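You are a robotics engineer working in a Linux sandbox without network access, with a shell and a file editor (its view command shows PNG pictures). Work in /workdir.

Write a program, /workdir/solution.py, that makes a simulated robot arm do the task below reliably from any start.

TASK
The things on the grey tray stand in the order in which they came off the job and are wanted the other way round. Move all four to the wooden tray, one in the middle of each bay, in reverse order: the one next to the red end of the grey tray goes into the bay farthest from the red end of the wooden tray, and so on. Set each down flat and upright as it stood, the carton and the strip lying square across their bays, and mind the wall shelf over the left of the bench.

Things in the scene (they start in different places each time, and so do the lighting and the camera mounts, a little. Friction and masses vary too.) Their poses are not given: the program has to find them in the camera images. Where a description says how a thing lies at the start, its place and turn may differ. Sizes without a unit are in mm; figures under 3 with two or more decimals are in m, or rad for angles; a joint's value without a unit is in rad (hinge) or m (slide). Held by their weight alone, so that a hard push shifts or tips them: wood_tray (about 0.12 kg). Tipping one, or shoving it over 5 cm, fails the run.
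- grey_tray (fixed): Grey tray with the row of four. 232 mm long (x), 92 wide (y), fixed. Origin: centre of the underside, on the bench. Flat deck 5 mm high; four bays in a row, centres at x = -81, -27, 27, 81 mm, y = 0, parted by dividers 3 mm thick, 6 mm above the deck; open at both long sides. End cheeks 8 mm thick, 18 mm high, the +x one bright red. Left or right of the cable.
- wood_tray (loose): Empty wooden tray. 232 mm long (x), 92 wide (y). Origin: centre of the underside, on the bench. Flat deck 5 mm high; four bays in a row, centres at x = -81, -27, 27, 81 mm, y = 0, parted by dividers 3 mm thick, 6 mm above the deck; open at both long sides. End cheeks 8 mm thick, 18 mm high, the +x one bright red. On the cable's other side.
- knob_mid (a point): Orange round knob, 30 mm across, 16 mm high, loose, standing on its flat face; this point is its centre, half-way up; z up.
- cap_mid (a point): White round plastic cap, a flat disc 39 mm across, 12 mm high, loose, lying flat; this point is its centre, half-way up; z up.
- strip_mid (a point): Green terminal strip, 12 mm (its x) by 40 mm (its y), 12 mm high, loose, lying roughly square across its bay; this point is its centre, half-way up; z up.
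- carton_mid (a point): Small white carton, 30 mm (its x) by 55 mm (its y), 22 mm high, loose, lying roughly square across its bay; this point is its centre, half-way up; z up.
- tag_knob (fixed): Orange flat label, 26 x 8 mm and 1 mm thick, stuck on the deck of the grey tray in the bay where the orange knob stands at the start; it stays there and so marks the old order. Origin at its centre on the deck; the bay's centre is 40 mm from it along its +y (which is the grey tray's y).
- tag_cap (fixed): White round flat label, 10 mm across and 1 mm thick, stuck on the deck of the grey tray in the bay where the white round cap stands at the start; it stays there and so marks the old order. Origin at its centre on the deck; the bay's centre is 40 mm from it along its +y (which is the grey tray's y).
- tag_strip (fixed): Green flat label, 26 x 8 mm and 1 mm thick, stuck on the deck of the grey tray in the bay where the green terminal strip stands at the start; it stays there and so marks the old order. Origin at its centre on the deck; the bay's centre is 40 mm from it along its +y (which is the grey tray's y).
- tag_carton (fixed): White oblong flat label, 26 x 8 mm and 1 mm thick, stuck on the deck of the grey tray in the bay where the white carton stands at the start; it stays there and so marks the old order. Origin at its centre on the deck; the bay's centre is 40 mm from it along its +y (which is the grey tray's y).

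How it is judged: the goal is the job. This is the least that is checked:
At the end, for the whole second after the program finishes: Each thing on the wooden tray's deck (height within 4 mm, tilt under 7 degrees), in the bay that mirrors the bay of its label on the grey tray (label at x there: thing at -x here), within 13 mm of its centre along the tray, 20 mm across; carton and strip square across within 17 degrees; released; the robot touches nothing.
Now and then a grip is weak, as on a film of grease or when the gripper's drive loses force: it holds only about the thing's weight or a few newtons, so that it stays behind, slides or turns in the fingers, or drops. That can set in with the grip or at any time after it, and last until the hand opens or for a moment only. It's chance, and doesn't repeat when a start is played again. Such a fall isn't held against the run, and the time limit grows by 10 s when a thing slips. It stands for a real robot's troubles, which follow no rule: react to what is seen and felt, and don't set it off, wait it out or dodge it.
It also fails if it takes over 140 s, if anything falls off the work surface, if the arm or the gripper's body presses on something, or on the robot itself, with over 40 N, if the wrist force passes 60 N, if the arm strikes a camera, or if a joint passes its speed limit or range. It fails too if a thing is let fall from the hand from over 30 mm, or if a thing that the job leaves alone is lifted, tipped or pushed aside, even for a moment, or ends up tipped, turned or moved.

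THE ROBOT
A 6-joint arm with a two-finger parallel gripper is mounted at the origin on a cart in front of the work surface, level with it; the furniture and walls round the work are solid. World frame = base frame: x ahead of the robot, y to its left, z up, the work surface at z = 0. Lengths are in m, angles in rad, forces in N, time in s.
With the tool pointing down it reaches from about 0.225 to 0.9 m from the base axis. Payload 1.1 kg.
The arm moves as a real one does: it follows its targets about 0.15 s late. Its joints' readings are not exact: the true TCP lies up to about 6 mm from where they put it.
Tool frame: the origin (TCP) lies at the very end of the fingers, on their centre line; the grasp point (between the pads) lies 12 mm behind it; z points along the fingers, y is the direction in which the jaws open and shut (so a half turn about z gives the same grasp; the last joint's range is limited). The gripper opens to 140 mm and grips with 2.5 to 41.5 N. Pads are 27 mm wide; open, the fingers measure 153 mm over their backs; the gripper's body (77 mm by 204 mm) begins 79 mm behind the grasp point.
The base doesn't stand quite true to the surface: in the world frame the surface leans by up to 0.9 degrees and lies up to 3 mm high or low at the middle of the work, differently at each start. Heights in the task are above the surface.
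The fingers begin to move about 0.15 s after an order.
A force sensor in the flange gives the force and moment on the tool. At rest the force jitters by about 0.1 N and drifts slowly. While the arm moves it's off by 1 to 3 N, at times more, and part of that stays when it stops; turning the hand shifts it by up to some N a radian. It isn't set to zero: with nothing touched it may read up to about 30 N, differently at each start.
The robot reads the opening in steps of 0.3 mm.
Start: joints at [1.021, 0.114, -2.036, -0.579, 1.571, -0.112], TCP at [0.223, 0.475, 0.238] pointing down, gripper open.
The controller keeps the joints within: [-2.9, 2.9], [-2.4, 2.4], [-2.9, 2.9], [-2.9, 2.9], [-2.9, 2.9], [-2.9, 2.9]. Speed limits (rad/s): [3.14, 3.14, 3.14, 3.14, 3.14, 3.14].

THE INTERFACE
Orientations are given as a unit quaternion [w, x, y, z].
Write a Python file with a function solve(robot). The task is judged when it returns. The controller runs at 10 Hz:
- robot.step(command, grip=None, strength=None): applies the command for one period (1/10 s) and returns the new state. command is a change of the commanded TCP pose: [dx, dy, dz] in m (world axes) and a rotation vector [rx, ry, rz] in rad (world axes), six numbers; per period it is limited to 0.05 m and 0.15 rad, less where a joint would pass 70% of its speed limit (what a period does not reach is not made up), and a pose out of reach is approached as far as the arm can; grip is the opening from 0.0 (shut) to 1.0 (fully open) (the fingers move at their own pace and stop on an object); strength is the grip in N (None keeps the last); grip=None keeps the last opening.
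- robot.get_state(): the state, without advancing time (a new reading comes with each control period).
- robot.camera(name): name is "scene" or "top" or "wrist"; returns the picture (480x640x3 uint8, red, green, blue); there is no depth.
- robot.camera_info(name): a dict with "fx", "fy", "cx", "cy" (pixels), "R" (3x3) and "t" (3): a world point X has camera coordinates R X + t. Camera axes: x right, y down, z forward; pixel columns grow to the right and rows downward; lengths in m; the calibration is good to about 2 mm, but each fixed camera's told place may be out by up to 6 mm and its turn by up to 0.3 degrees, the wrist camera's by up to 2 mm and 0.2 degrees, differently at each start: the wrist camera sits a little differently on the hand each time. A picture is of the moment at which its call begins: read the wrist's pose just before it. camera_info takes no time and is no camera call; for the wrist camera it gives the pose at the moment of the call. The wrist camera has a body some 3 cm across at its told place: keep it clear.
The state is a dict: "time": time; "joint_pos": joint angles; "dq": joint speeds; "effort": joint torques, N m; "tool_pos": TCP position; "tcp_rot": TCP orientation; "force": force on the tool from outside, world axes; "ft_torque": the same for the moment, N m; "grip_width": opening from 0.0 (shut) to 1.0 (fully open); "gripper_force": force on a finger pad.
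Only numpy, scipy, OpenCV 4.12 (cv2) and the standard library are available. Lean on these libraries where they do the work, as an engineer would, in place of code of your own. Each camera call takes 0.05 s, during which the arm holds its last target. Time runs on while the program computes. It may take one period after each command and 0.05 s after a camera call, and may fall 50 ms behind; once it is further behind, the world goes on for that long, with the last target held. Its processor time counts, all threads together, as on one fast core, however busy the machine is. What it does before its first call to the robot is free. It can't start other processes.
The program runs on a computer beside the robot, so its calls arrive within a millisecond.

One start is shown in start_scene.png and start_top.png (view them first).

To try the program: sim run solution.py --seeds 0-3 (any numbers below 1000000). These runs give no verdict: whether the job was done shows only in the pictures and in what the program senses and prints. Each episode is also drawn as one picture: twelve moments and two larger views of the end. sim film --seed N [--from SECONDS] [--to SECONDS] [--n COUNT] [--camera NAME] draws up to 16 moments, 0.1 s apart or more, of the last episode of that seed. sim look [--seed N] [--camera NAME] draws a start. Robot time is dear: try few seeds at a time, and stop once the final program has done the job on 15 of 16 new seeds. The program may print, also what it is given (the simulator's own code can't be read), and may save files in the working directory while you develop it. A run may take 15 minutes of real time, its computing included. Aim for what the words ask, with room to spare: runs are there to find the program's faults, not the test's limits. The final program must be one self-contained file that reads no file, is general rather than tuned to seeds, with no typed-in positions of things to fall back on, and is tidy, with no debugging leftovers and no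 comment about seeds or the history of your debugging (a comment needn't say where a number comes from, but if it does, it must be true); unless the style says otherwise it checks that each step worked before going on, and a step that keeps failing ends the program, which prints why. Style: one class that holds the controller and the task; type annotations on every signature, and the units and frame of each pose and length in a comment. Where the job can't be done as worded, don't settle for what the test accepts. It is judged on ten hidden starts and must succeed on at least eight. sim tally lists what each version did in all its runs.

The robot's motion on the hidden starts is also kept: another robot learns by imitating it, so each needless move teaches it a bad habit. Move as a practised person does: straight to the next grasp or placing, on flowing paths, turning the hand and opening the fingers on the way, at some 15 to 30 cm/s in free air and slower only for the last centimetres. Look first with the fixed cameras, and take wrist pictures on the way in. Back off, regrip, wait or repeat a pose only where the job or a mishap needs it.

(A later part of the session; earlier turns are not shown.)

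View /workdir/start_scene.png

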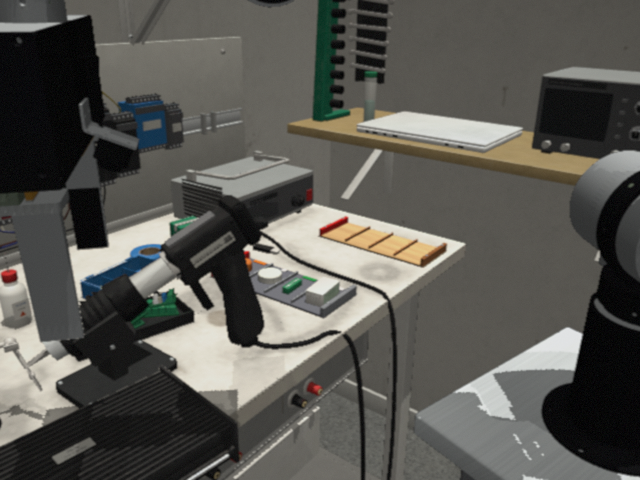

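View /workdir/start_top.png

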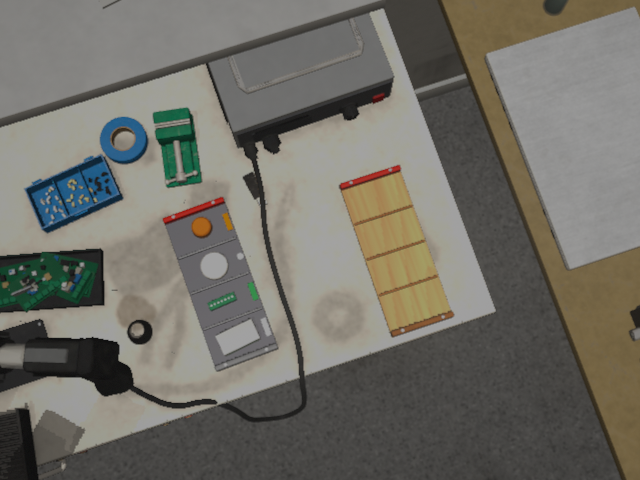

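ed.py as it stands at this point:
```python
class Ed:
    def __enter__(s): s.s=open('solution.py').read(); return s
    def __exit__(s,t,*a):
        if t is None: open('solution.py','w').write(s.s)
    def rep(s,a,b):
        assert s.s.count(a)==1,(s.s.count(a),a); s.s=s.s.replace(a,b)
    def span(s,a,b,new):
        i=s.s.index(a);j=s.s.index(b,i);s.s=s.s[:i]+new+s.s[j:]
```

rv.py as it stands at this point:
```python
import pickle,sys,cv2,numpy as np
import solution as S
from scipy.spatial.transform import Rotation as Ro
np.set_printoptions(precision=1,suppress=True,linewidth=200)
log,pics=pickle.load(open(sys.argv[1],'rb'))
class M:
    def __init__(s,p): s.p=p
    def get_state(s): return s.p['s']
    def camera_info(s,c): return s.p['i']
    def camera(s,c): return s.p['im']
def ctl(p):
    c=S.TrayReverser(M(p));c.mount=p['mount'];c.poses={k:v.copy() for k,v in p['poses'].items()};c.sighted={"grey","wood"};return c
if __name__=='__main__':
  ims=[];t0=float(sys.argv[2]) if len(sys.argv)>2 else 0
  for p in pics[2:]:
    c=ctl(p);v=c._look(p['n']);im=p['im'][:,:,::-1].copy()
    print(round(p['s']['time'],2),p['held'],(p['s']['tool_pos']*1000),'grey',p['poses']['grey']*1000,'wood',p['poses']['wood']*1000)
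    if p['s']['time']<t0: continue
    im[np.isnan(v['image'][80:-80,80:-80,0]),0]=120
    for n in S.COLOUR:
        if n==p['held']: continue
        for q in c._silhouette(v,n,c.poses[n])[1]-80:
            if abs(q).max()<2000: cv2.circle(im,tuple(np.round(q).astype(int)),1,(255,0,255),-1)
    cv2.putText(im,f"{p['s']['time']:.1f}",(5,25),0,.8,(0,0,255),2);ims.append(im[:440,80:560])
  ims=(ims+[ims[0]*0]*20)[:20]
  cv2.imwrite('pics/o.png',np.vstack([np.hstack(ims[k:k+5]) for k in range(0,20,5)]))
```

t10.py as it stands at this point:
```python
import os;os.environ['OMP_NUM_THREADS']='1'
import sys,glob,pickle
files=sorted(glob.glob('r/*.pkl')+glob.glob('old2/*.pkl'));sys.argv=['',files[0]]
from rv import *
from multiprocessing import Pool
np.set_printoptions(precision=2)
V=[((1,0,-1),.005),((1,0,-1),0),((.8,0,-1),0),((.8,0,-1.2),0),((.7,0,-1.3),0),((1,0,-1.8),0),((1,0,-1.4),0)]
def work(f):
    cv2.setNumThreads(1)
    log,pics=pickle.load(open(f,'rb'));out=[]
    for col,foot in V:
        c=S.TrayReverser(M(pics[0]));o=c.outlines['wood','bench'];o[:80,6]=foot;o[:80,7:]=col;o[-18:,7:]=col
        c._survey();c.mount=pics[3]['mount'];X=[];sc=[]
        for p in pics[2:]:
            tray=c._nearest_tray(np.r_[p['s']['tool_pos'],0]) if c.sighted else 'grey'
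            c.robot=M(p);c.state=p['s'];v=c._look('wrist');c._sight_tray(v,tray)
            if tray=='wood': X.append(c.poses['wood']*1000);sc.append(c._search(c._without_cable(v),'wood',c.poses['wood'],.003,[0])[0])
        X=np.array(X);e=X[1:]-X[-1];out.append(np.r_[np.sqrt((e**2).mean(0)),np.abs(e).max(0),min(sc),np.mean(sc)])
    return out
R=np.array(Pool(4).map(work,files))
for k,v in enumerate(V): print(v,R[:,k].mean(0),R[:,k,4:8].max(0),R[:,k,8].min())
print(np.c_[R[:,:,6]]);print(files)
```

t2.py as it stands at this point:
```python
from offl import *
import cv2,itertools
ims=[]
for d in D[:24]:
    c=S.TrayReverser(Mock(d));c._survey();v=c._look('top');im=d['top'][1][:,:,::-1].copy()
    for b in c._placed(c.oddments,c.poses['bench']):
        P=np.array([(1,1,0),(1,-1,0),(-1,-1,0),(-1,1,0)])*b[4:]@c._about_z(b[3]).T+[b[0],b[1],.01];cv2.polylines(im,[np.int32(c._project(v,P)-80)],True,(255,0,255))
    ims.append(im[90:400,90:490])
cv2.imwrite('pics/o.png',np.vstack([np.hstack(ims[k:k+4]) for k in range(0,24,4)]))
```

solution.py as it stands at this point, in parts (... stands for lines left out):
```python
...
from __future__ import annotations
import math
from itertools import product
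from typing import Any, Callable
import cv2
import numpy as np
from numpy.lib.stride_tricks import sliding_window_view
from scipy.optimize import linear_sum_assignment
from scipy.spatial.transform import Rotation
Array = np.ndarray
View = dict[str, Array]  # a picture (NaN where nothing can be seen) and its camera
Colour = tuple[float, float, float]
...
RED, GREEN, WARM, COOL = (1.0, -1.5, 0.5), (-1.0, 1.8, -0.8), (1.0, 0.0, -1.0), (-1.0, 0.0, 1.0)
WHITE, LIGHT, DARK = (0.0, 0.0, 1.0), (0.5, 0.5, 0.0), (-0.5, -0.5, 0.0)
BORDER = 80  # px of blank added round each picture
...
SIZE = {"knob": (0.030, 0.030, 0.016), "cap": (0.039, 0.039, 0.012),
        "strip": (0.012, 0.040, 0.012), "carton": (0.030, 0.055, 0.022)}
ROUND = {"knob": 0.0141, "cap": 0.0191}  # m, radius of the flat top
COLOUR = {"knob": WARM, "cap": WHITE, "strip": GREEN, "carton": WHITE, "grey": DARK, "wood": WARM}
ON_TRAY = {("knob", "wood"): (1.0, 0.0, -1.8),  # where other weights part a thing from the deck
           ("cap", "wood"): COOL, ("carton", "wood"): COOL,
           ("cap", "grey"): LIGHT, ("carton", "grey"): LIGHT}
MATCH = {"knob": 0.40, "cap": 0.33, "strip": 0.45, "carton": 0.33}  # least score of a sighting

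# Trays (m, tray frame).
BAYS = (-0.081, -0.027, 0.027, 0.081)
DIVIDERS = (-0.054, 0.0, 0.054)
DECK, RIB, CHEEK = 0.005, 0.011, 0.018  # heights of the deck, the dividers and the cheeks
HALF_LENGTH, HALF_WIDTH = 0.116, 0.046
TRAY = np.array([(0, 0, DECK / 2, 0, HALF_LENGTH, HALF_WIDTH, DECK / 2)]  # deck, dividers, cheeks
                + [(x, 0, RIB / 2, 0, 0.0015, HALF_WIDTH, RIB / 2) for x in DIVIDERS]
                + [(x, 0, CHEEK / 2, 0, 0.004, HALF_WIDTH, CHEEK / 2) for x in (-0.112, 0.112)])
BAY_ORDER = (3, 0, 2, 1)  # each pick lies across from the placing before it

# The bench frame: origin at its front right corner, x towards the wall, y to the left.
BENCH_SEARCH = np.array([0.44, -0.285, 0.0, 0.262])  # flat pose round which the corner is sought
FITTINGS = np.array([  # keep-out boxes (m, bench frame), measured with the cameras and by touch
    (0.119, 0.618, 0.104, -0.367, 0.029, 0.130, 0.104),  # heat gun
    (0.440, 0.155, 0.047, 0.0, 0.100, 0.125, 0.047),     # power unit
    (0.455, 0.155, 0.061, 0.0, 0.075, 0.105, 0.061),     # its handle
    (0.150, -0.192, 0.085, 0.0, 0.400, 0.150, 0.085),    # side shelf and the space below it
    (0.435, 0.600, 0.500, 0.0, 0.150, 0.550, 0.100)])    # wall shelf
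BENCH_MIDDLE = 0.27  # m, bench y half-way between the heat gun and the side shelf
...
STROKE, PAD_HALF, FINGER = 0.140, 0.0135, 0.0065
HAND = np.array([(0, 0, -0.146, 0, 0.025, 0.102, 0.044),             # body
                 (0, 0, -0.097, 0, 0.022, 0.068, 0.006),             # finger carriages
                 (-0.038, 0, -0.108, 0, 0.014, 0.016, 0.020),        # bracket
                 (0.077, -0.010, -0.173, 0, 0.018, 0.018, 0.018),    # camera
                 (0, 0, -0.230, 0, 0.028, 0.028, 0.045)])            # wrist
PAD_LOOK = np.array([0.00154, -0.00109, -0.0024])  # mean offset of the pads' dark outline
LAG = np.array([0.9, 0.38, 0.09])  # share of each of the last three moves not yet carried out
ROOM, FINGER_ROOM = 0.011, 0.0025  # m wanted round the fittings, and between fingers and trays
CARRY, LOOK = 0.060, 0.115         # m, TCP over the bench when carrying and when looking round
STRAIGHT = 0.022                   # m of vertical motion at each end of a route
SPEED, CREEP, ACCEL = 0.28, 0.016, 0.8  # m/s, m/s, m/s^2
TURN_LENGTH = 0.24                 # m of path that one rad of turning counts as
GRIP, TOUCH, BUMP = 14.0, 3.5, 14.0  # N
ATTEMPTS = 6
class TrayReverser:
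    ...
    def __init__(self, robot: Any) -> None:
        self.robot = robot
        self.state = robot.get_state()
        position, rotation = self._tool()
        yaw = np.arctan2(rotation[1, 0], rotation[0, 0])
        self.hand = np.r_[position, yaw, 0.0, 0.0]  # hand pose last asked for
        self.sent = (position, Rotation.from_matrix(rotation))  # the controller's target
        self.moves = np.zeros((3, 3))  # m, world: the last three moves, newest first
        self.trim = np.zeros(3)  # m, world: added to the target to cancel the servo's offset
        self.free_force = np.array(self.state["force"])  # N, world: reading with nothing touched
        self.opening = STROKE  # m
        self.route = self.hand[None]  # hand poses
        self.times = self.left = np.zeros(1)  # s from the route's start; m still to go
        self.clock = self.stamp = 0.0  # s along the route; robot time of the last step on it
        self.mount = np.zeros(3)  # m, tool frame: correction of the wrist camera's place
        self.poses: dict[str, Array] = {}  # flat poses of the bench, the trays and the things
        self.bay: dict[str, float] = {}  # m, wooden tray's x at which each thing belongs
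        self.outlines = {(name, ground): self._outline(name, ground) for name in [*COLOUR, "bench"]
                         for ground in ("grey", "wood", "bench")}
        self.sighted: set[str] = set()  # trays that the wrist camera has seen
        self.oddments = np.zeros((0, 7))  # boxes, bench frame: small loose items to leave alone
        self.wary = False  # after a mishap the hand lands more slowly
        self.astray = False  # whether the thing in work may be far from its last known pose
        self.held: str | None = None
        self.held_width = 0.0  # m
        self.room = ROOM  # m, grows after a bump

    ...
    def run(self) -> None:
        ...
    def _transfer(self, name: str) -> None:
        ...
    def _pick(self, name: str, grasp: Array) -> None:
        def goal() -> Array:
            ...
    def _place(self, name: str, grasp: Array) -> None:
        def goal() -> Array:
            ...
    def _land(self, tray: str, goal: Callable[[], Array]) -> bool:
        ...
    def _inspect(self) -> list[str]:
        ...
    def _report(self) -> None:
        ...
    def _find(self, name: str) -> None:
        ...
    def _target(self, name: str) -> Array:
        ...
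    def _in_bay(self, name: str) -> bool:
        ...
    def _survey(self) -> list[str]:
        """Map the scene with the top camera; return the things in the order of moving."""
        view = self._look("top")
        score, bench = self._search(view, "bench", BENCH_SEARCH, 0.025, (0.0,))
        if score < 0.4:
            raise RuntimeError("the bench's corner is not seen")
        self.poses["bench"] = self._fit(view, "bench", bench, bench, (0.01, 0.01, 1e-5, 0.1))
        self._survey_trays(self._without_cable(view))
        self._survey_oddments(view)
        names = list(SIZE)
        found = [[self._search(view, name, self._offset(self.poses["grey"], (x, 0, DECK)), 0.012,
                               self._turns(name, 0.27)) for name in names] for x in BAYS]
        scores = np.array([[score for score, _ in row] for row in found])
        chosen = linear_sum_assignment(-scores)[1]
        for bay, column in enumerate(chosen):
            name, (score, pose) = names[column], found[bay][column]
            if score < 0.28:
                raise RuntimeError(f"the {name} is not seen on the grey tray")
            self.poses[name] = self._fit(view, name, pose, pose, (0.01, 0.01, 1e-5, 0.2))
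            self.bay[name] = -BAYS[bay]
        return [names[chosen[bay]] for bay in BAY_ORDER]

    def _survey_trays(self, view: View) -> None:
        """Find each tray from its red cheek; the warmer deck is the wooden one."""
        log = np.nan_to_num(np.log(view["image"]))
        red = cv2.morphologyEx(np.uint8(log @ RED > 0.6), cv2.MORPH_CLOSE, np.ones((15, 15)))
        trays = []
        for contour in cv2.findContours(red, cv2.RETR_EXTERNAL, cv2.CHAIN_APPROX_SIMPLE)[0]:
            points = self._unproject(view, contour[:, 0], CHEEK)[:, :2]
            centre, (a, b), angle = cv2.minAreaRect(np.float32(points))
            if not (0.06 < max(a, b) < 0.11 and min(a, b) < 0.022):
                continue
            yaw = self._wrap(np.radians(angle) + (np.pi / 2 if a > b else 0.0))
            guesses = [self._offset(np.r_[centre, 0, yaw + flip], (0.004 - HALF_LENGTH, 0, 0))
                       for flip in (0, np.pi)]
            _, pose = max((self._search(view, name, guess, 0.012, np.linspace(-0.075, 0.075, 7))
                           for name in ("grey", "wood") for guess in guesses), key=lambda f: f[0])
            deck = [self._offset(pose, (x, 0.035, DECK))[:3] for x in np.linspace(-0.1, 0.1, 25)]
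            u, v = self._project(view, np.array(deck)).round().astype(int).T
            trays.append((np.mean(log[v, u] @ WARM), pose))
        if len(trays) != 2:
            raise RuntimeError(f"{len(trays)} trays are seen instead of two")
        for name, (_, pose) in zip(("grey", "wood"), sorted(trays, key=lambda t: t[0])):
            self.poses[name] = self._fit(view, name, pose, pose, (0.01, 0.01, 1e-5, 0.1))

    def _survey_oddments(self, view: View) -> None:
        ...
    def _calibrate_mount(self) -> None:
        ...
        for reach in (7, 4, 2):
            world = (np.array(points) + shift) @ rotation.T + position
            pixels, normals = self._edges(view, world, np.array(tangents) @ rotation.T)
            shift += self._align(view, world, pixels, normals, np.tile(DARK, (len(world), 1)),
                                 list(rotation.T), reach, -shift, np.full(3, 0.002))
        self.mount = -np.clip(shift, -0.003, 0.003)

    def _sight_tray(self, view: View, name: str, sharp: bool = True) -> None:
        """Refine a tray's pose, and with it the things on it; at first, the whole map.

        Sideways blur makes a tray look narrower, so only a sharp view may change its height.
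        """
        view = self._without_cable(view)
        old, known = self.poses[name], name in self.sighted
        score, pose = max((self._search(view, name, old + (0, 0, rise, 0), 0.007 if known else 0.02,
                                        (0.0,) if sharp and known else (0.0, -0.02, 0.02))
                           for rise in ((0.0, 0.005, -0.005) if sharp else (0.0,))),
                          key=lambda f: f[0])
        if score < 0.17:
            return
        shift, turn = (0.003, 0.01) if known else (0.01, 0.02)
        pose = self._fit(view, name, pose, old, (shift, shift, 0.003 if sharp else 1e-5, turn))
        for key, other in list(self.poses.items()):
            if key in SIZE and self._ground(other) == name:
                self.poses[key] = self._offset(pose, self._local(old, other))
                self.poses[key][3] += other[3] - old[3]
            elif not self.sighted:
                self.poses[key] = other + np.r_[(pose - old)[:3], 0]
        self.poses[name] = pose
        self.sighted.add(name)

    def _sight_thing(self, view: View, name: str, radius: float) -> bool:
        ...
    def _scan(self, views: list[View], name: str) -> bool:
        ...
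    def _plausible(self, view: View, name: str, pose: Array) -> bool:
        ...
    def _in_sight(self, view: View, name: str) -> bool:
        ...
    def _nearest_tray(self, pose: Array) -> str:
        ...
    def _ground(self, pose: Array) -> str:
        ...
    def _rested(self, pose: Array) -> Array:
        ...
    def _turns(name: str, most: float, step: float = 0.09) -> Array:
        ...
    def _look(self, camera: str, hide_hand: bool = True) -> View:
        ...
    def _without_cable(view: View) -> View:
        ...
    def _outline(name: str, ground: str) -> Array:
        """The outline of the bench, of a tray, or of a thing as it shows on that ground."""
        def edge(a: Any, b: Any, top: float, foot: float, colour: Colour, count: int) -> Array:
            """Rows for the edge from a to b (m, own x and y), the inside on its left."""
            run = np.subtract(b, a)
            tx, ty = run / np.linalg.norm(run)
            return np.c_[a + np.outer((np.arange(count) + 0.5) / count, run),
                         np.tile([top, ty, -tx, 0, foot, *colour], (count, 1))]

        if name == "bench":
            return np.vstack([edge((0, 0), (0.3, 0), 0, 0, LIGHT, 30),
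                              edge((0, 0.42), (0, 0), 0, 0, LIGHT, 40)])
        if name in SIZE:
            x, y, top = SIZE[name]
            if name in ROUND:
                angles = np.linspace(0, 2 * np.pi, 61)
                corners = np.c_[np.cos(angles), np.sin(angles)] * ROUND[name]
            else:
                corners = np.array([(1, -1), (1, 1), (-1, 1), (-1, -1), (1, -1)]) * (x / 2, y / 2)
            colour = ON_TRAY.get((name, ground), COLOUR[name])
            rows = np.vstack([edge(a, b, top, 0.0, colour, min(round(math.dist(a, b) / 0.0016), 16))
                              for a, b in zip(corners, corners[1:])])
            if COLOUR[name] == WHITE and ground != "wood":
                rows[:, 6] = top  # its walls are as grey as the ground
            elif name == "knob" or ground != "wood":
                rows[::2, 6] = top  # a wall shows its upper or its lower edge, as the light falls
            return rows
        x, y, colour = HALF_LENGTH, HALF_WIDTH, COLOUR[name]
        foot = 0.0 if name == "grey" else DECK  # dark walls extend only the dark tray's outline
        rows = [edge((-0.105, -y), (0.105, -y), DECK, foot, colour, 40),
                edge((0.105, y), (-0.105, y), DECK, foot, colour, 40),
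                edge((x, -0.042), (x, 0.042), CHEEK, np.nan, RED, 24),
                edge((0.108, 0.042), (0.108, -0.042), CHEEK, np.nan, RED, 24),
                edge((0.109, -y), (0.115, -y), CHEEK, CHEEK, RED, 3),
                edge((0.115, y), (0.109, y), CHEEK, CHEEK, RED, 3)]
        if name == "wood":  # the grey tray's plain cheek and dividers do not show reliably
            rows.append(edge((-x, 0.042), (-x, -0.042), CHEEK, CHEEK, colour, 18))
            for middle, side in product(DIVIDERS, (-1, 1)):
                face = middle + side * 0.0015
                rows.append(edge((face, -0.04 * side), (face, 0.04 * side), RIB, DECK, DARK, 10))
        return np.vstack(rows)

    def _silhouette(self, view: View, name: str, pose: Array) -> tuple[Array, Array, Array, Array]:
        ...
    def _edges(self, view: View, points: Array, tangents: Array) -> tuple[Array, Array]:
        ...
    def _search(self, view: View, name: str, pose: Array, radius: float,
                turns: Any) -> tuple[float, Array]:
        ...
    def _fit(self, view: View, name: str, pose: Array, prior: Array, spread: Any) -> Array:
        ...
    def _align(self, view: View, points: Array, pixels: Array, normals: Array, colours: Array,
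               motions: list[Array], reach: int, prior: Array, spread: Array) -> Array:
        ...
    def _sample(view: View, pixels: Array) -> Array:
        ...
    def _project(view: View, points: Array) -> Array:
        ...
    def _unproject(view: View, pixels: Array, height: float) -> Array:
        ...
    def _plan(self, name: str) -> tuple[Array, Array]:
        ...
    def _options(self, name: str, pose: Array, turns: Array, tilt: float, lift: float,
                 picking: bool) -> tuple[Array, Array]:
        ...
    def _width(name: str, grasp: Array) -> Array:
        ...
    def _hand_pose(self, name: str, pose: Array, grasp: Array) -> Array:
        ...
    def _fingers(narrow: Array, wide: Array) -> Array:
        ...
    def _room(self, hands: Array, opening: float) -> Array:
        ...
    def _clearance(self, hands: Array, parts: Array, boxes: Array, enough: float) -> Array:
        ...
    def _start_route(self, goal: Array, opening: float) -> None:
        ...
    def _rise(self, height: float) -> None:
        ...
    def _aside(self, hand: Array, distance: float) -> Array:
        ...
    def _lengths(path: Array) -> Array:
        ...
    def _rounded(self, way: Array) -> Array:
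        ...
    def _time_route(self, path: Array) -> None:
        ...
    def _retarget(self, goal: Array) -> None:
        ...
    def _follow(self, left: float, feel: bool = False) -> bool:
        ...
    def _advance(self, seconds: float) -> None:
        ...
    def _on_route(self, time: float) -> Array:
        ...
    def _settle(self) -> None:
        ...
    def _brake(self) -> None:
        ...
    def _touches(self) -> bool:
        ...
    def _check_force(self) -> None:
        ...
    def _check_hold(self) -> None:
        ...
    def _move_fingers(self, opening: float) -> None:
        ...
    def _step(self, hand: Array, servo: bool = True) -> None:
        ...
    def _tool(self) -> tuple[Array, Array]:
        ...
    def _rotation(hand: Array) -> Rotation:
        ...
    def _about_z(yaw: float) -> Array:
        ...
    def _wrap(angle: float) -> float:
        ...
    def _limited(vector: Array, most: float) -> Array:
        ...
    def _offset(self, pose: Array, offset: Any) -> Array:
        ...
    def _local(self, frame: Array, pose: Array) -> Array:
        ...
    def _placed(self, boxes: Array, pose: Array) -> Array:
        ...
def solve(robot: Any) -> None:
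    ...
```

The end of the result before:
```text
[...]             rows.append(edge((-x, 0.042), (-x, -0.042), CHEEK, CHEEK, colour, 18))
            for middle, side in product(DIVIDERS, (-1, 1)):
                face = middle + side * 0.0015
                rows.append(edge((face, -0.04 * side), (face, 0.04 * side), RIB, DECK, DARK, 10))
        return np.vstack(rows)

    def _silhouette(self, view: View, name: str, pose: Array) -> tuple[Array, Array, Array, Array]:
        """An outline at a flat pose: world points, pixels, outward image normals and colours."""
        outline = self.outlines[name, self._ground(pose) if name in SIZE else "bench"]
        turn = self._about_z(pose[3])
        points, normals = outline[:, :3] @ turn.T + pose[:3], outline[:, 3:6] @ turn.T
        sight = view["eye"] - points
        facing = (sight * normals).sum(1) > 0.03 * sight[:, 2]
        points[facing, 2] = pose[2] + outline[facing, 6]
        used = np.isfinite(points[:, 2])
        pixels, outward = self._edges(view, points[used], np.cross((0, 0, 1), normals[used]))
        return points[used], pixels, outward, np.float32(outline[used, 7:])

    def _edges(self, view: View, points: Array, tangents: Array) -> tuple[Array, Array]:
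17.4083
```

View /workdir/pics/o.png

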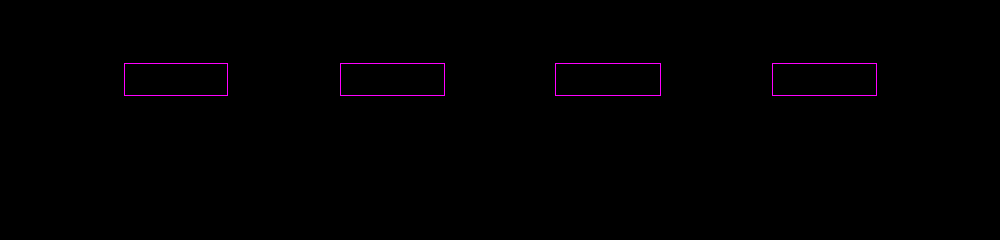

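```bash
cd /workdir && python3 - <<'E'
from ed import Ed
with Ed() as e:
    e.rep('''for ground in ("grey", "wood", "bench")}''','''for ground in ("grey", "wood", "bench", "label")}''')
    e.span('''        chosen = linear_sum_assignment(-scores)[1]''','''    def _survey_trays(''','''        chosen = linear_sum_assignment(-scores)[1]
        self.bay = {names[column]: -x for column, x in zip(chosen, BAYS)}
        self._mark_grey_tray()
        grey = self.poses["grey"]
        self.poses["grey"] = self._fit(view, "grey", grey, grey, (0.002, 0.002, 1e-5, 0.01))
        for bay, column in enumerate(chosen):
            name, (score, pose) = names[column], found[bay][column]
            if score < 0.28:
                raise RuntimeError(f"the {name} is not seen on the grey tray")
            self.poses[name] = self._fit(view, name, pose, pose, (0.01, 0.01, 1e-5, 0.2))
        return [names[chosen[bay]] for bay in BAY_ORDER]

''')
    e.span('''    def _sight_tray(''','''        for key, other in list(self.poses.items()):''','''    def _mark_grey_tray(self) -> None:
        """Let the red cheek, the labels and the things on it stand for the grey tray's outline.

        Its long sides merge with its shadow, and say nothing of its place along them.
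        """
        grey, outline = self.poses["grey"], self._outline("grey", "bench")
        marks = [(outline[(outline[:, 7:] == RED).all(1)], np.zeros(4))]
        for name, bay in self.bay.items():
            marks.append((self.outlines[name, "label"], np.array([-bay, LABEL_Y, DECK, 0])))
            if name in self.poses and self._ground(self.poses[name]) == "grey":
                pose = np.r_[self._local(grey, self.poses[name]), self.poses[name][3] - grey[3]]
                marks.append((self.outlines[name, "grey"][::3], pose))
        self.outlines["grey", "bench"] = np.vstack([
            np.c_[rows[:, :3] @ self._about_z(pose[3]).T + pose[:3],
                  rows[:, 3:6] @ self._about_z(pose[3]).T, rows[:, 6] + pose[2], rows[:, 7:]]
            for rows, pose in marks])

    def _sight_tray(self, view: View, name: str, sharp: bool = True) -> None:
        """Refine a tray's pose, and with it the things on it; at first, the whole map.

        Sideways blur makes the wooden tray look narrower, so its height needs a sharp view.
        """
        view = self._without_cable(view)
        self._mark_grey_tray()
        old, known = self.poses[name], name in self.sighted
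        _, pose = self._search(view, name, old, 0.007 if known else 0.02, (0.0, -0.02, 0.02))
        rises = (0.0, 0.005, -0.005) if sharp or name == "grey" else (0.0,)
        score, pose = max((self._search(view, name, pose + (0, 0, rise, 0), 0.004, (0.0,))
                           for rise in rises), key=lambda f: f[0])
        self.dbg=score
        if score < 0.17:
            return
        shift, turn = (0.003, 0.01) if known else (0.01, 0.02)
        pose = self._fit(view, name, pose, old, (shift, shift, max(*rises, 1e-5), turn))
''')
    e.rep('''        """The outline of the bench, of a tray, or of a thing as it shows on that ground."""''','''        """The outline of the bench, a tray, a thing as it shows on that ground, or its label."""''')
    e.span('''        if name in SIZE:
            x, y, top = SIZE[name]''','''            if COLOUR[name] == WHITE and ground''','''        if name in SIZE:
            (x, y, top), radius, spacing = SIZE[name], ROUND.get(name), 0.0016
            if ground == "label":
                (x, y, top), radius, spacing = LABEL, ROUND_LABEL.get(name), 0.003
                ground = "grey"
            if radius:
                angles = np.linspace(0, 2 * np.pi, min(round(2 * np.pi * radius / spacing), 60) + 1)
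                corners = np.c_[np.cos(angles), np.sin(angles)] * radius
            else:
                corners = np.array([(1, -1), (1, 1), (-1, 1), (-1, -1), (1, -1)]) * (x / 2, y / 2)
            colour = ON_TRAY.get((name, ground), COLOUR[name])
            rows = np.vstack([edge(a, b, top, 0, colour, min(round(math.dist(a, b) / spacing), 16))
                              for a, b in zip(corners, corners[1:])])
''')
    e.rep('''HALF_LENGTH, HALF_WIDTH = 0.116, 0.046
''','''HALF_LENGTH, HALF_WIDTH = 0.116, 0.046
LABEL, ROUND_LABEL, LABEL_Y = (0.026, 0.008, 0.001), {"cap": 0.005}, -0.040  # size, radius, place
''')
E
cat > t14.py <<'E'
import os;os.environ['OMP_NUM_THREADS']='1'
import sys,glob,pickle,time
files=sorted(glob.glob('r/*.pkl')+glob.glob('old2/*.pkl')+glob.glob('old3/*.pkl'));show=sys.argv[1:];sys.argv=['',files[0]]
from rv import *
from multiprocessing import Pool
np.set_printoptions(precision=1)
def work(f):
    cv2.setNumThreads(1)
    log,pics=pickle.load(open(f,'rb'));c=S.TrayReverser(M(pics[0]));g0=None
    c._survey();top=c.poses['grey'].copy();c.mount=pics[3]['mount'];X=[];Z=[];ims=[];T=[];gone=set()
    for p in pics[2:]:
        gone|={l['held'] for l in log if l['time']<=p['s']['time']}-{None}
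        if c.sighted and (p['held'] or c._nearest_tray(np.r_[p['s']['tool_pos'],0])!='grey'): continue
        for n in gone: c.poses[n]=c._target(n)
        c.robot=M(p);c.state=p['s'];v=c._look('wrist');t=time.time();c._sight_tray(v,'grey');T.append(time.time()-t);X.append(np.r_[c.poses['grey']*1000,c.dbg*100])
        for n in set(S.SIZE)-gone:
            q=c.poses[n].copy()
            if c._in_sight(v,n) and c._sight_thing(v,n,.004): Z.append(c._local(q,c.poses[n])[:2]*1000)
            c.poses[n]=q
        im=p['im'][:,:,::-1].copy()
        for q in c._silhouette(v,'grey',c.poses['grey'])[1]-80:
            if abs(q).max()<2000: cv2.circle(im,tuple(np.round(q).astype(int)),1,(255,0,255),-1)
        ims.append(im[:440,80:560])
    X=np.array(X)
    return f"{f} top {(X[0,:4]-top*1000)} ptp {np.ptp(X[:,:4],axis=0)} things {np.abs(Z).max(0)} t {T[0]:.3f} {max(T[1:]):.3f}\n    z {X[:10,2]}\n    sc {X[:10,4].round()}",ims if f in show else []
R=Pool(4).map(work,files)
for t,_ in R: print(t)
ims=sum([i[:10] for _,i in R],[])
if ims:
    ims=(ims+[ims[0]*0]*20)[:20];cv2.imwrite('pics/o.png',np.vstack([np.hstack(ims[k:k+5]) for k in range(0,20,5)]))
E
python3 t14.py r/2778_13431.pkl r/2952_13432.pkl
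```

View /workdir/pics/o.png

```text
old2/2956_13610.pkl top [-2.4  6.3  3.   5.1] ptp [1.1 0.4 2.5 5.1] things [1.6 2. ] t 0.061 0.026
    z [3.  1.2 3.2 1.1 3.6]
    sc [71. 41. 71. 75. 73.]
old2/2956_13610a.pkl top [-1.8  6.9  4.7  5.5] ptp [ 1.1  1.4  3.7 10.4] things [2.4 1.8] t 0.053 0.029
    z [4.7 4.7 3.6 2.8 1.4 3.2 2.7 1.  3.  3.4]
    sc [72. 49. 56. 71. 63. 52. 70. 76. 61. 76.]
old2/2958_13262.pkl top [ 2.6 -0.9 -1.9 -3.6] ptp [ 2.8  4.1  3.8 23.3] things [0.9 1.1] t 0.069 0.026
    z [-1.9 -0.5  0.3  1.9 -0.1]
    sc [57. 43. 72. 62. 58.]
old2/2963_13581.pkl top [ 5.4  3.1 -0.1  2.6] ptp [0.8 1.8 2.2 6.5] things [1.3 0.7] t 0.063 0.026
    z [-0.1  0.8 -0.1  0.  -0.6 -1.1 -0.4 -1.1  0.2 -1.2]
    sc [62. 48. 63. 64. 44. 69. 64. 41. 58. 71.]
old2/3007_13502.pkl top [ 1.5  7.5 -0.3 -5.3] ptp [ 1.   1.6  1.8 13.2] things [1.9 1.1] t 0.058 0.026
    z [-0.3 -0.8 -0.8  0.8  0.9]
    sc [58. 59. 61. 64. 55.]
old2/3018_13518.pkl top [1.9 5.1 2.7 4. ] ptp [1.4 1.5 1.2 4.6] things [0.8 0.6] t 0.055 0.024
    z [2.7 1.8 2.3 1.7 1.5 1.6 1.8 2.2 2.2 2.3]
    sc [69. 46. 62. 72. 74. 75. 75. 68. 76. 76.]
old2/3072_13579.pkl top [-4.9  0.8  1.   6.8] ptp [ 0.9  1.7  3.1 11.4] things [1.2 1.6] t 0.056 0.032
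    z [ 1.   1.3 -0.1  0.3  2.4  0.8  3.   2.8 -0.   1.8]
    sc [40. 30. 65. 72. 51. 64. 73. 75. 66. 55.]
old2/3113_13289.pkl top [-0.5  2.5  2.1 -2.9] ptp [0.6 0.7 3.4 6.1] things [1.3 1. ] t 0.081 0.026
    z [2.1 2.3 3.2 2.9 0.3 2.4 3.1 2.8 2.5 3.7]
    sc [77. 54. 65. 72. 49. 61. 67. 76. 70. 56.]
old2/3138_13551.pkl top [ 2.3  9.8  4.9 -1.6] ptp [1.1 1.3 2.  4.4] things [2.7 1.7] t 0.054 0.027
    z [4.9 6.  5.2 5.3 6.2 6.9 5.8 6.4]
    sc [66. 56. 65. 71. 60. 70. 55. 58.]
old2/3182_13648.pkl top [-0.5  5.2  5.   0.3] ptp [1.  0.8 2.2 4.5] things [1.7 0.7] t 0.057 0.024
    z [5.  4.4 5.  3.8 5.3 6.  5.1 5.1 5.7 5.6]
    sc [69. 40. 66. 75. 47. 77. 73. 74. 78. 55.]
old2/3199_13396.pkl top [-3.9  3.2  3.9  8.3] ptp [0.7 1.3 2.8 1.7] things [0.7 0.3] t 0.061 0.024
    z [3.9 6.7 5.7 6.  6.1]
    sc [61. 59. 63. 57. 77.]
old2/3332_13338.pkl top [ 5.6  2.5  5.7 12.6] ptp [1.4 1.  2.  2.9] things [1.3 1.4] t 0.053 0.027
    z [5.7 7.5 5.7 5.7 7.7 6.6 5.8 7.7 5.9 5.8]
    sc [65. 51. 68. 70. 47. 70. 62. 48. 62. 80.]
old2/3359_13349.pkl top [ 6.9 -4.1  2.3  3.1] ptp [0.4 1.  2.4 5. ] things [1.7 1. ] t 0.069 0.026
    z [2.3 2.3 4.6 3.9 2.7 2.1 3.6 2.4]
    sc [67. 71. 48. 61. 64. 70. 62. 74.]
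old2/3359_13565.pkl top [ 1.7  1.6 -0.4  5.3] ptp [ 0.9  1.1  6.5 10.5] things [0.3 0.6] t 0.055 0.025
    z [-0.4 -3.5  2.3  0.7  3. ]
    sc [42. 32. 61. 60. 41.]
old3/2958_13262.pkl top [ 2.9 -0.7 -1.  -5.3] ptp [ 3.2  3.5  5.  21.5] things [1.6 1.7] t 0.047 0.019
    z [-1.   4.   2.5  0.3  0.5  2.2  0.9  0.   0.8]
    sc [58. 42. 40. 71. 74. 58. 60. 59. 52.]
old3/2993_13493.pkl top [ 4.7 11.8  2.8  2.7] ptp [3.5 3.9 2.4 9.2] things [2.  0.6] t 0.046 0.019
    z [2.8 0.6 2.3 0.4 1.4 1.6 2.2 1.7 1.4]
    sc [65. 52. 48. 59. 56. 63. 70. 60. 62.]
old3/3251_13551.pkl top [-6.2 -0.9  1.5  2.1] ptp [0.9 0.9 1.6 2.9] things [1.  0.8] t 0.044 0.018
    z [1.5 2.9 2.3 2.2 2.4 1.2 1.4 1.7 2. ]
    sc [69. 45. 40. 72. 60. 74. 71. 79. 69.]
r/2778_13431.pkl top [11.8  3.9  2.3 -0.2] ptp [0.8 1.2 2.8 5.7] things [2.2 2. ] t 0.060 0.027
    z [2.3 3.5 3.3 2.5 2.8 1.7 1.9 3.5 2.6 0.7]
    sc [63. 42. 43. 64. 62. 78. 78. 60. 58. 60.]
r/2952_13432.pkl top [10.5  9.   3.9  0.5] ptp [0.7 1.  1.7 4.1] things [1.1 0.6] t 0.053 0.020
    z [3.9 2.9 2.4 3.  3.  2.9 2.2 3.  3.1 2.6]
    sc [58. 50. 48. 50. 48. 51. 44. 49. 45. 66.]
```

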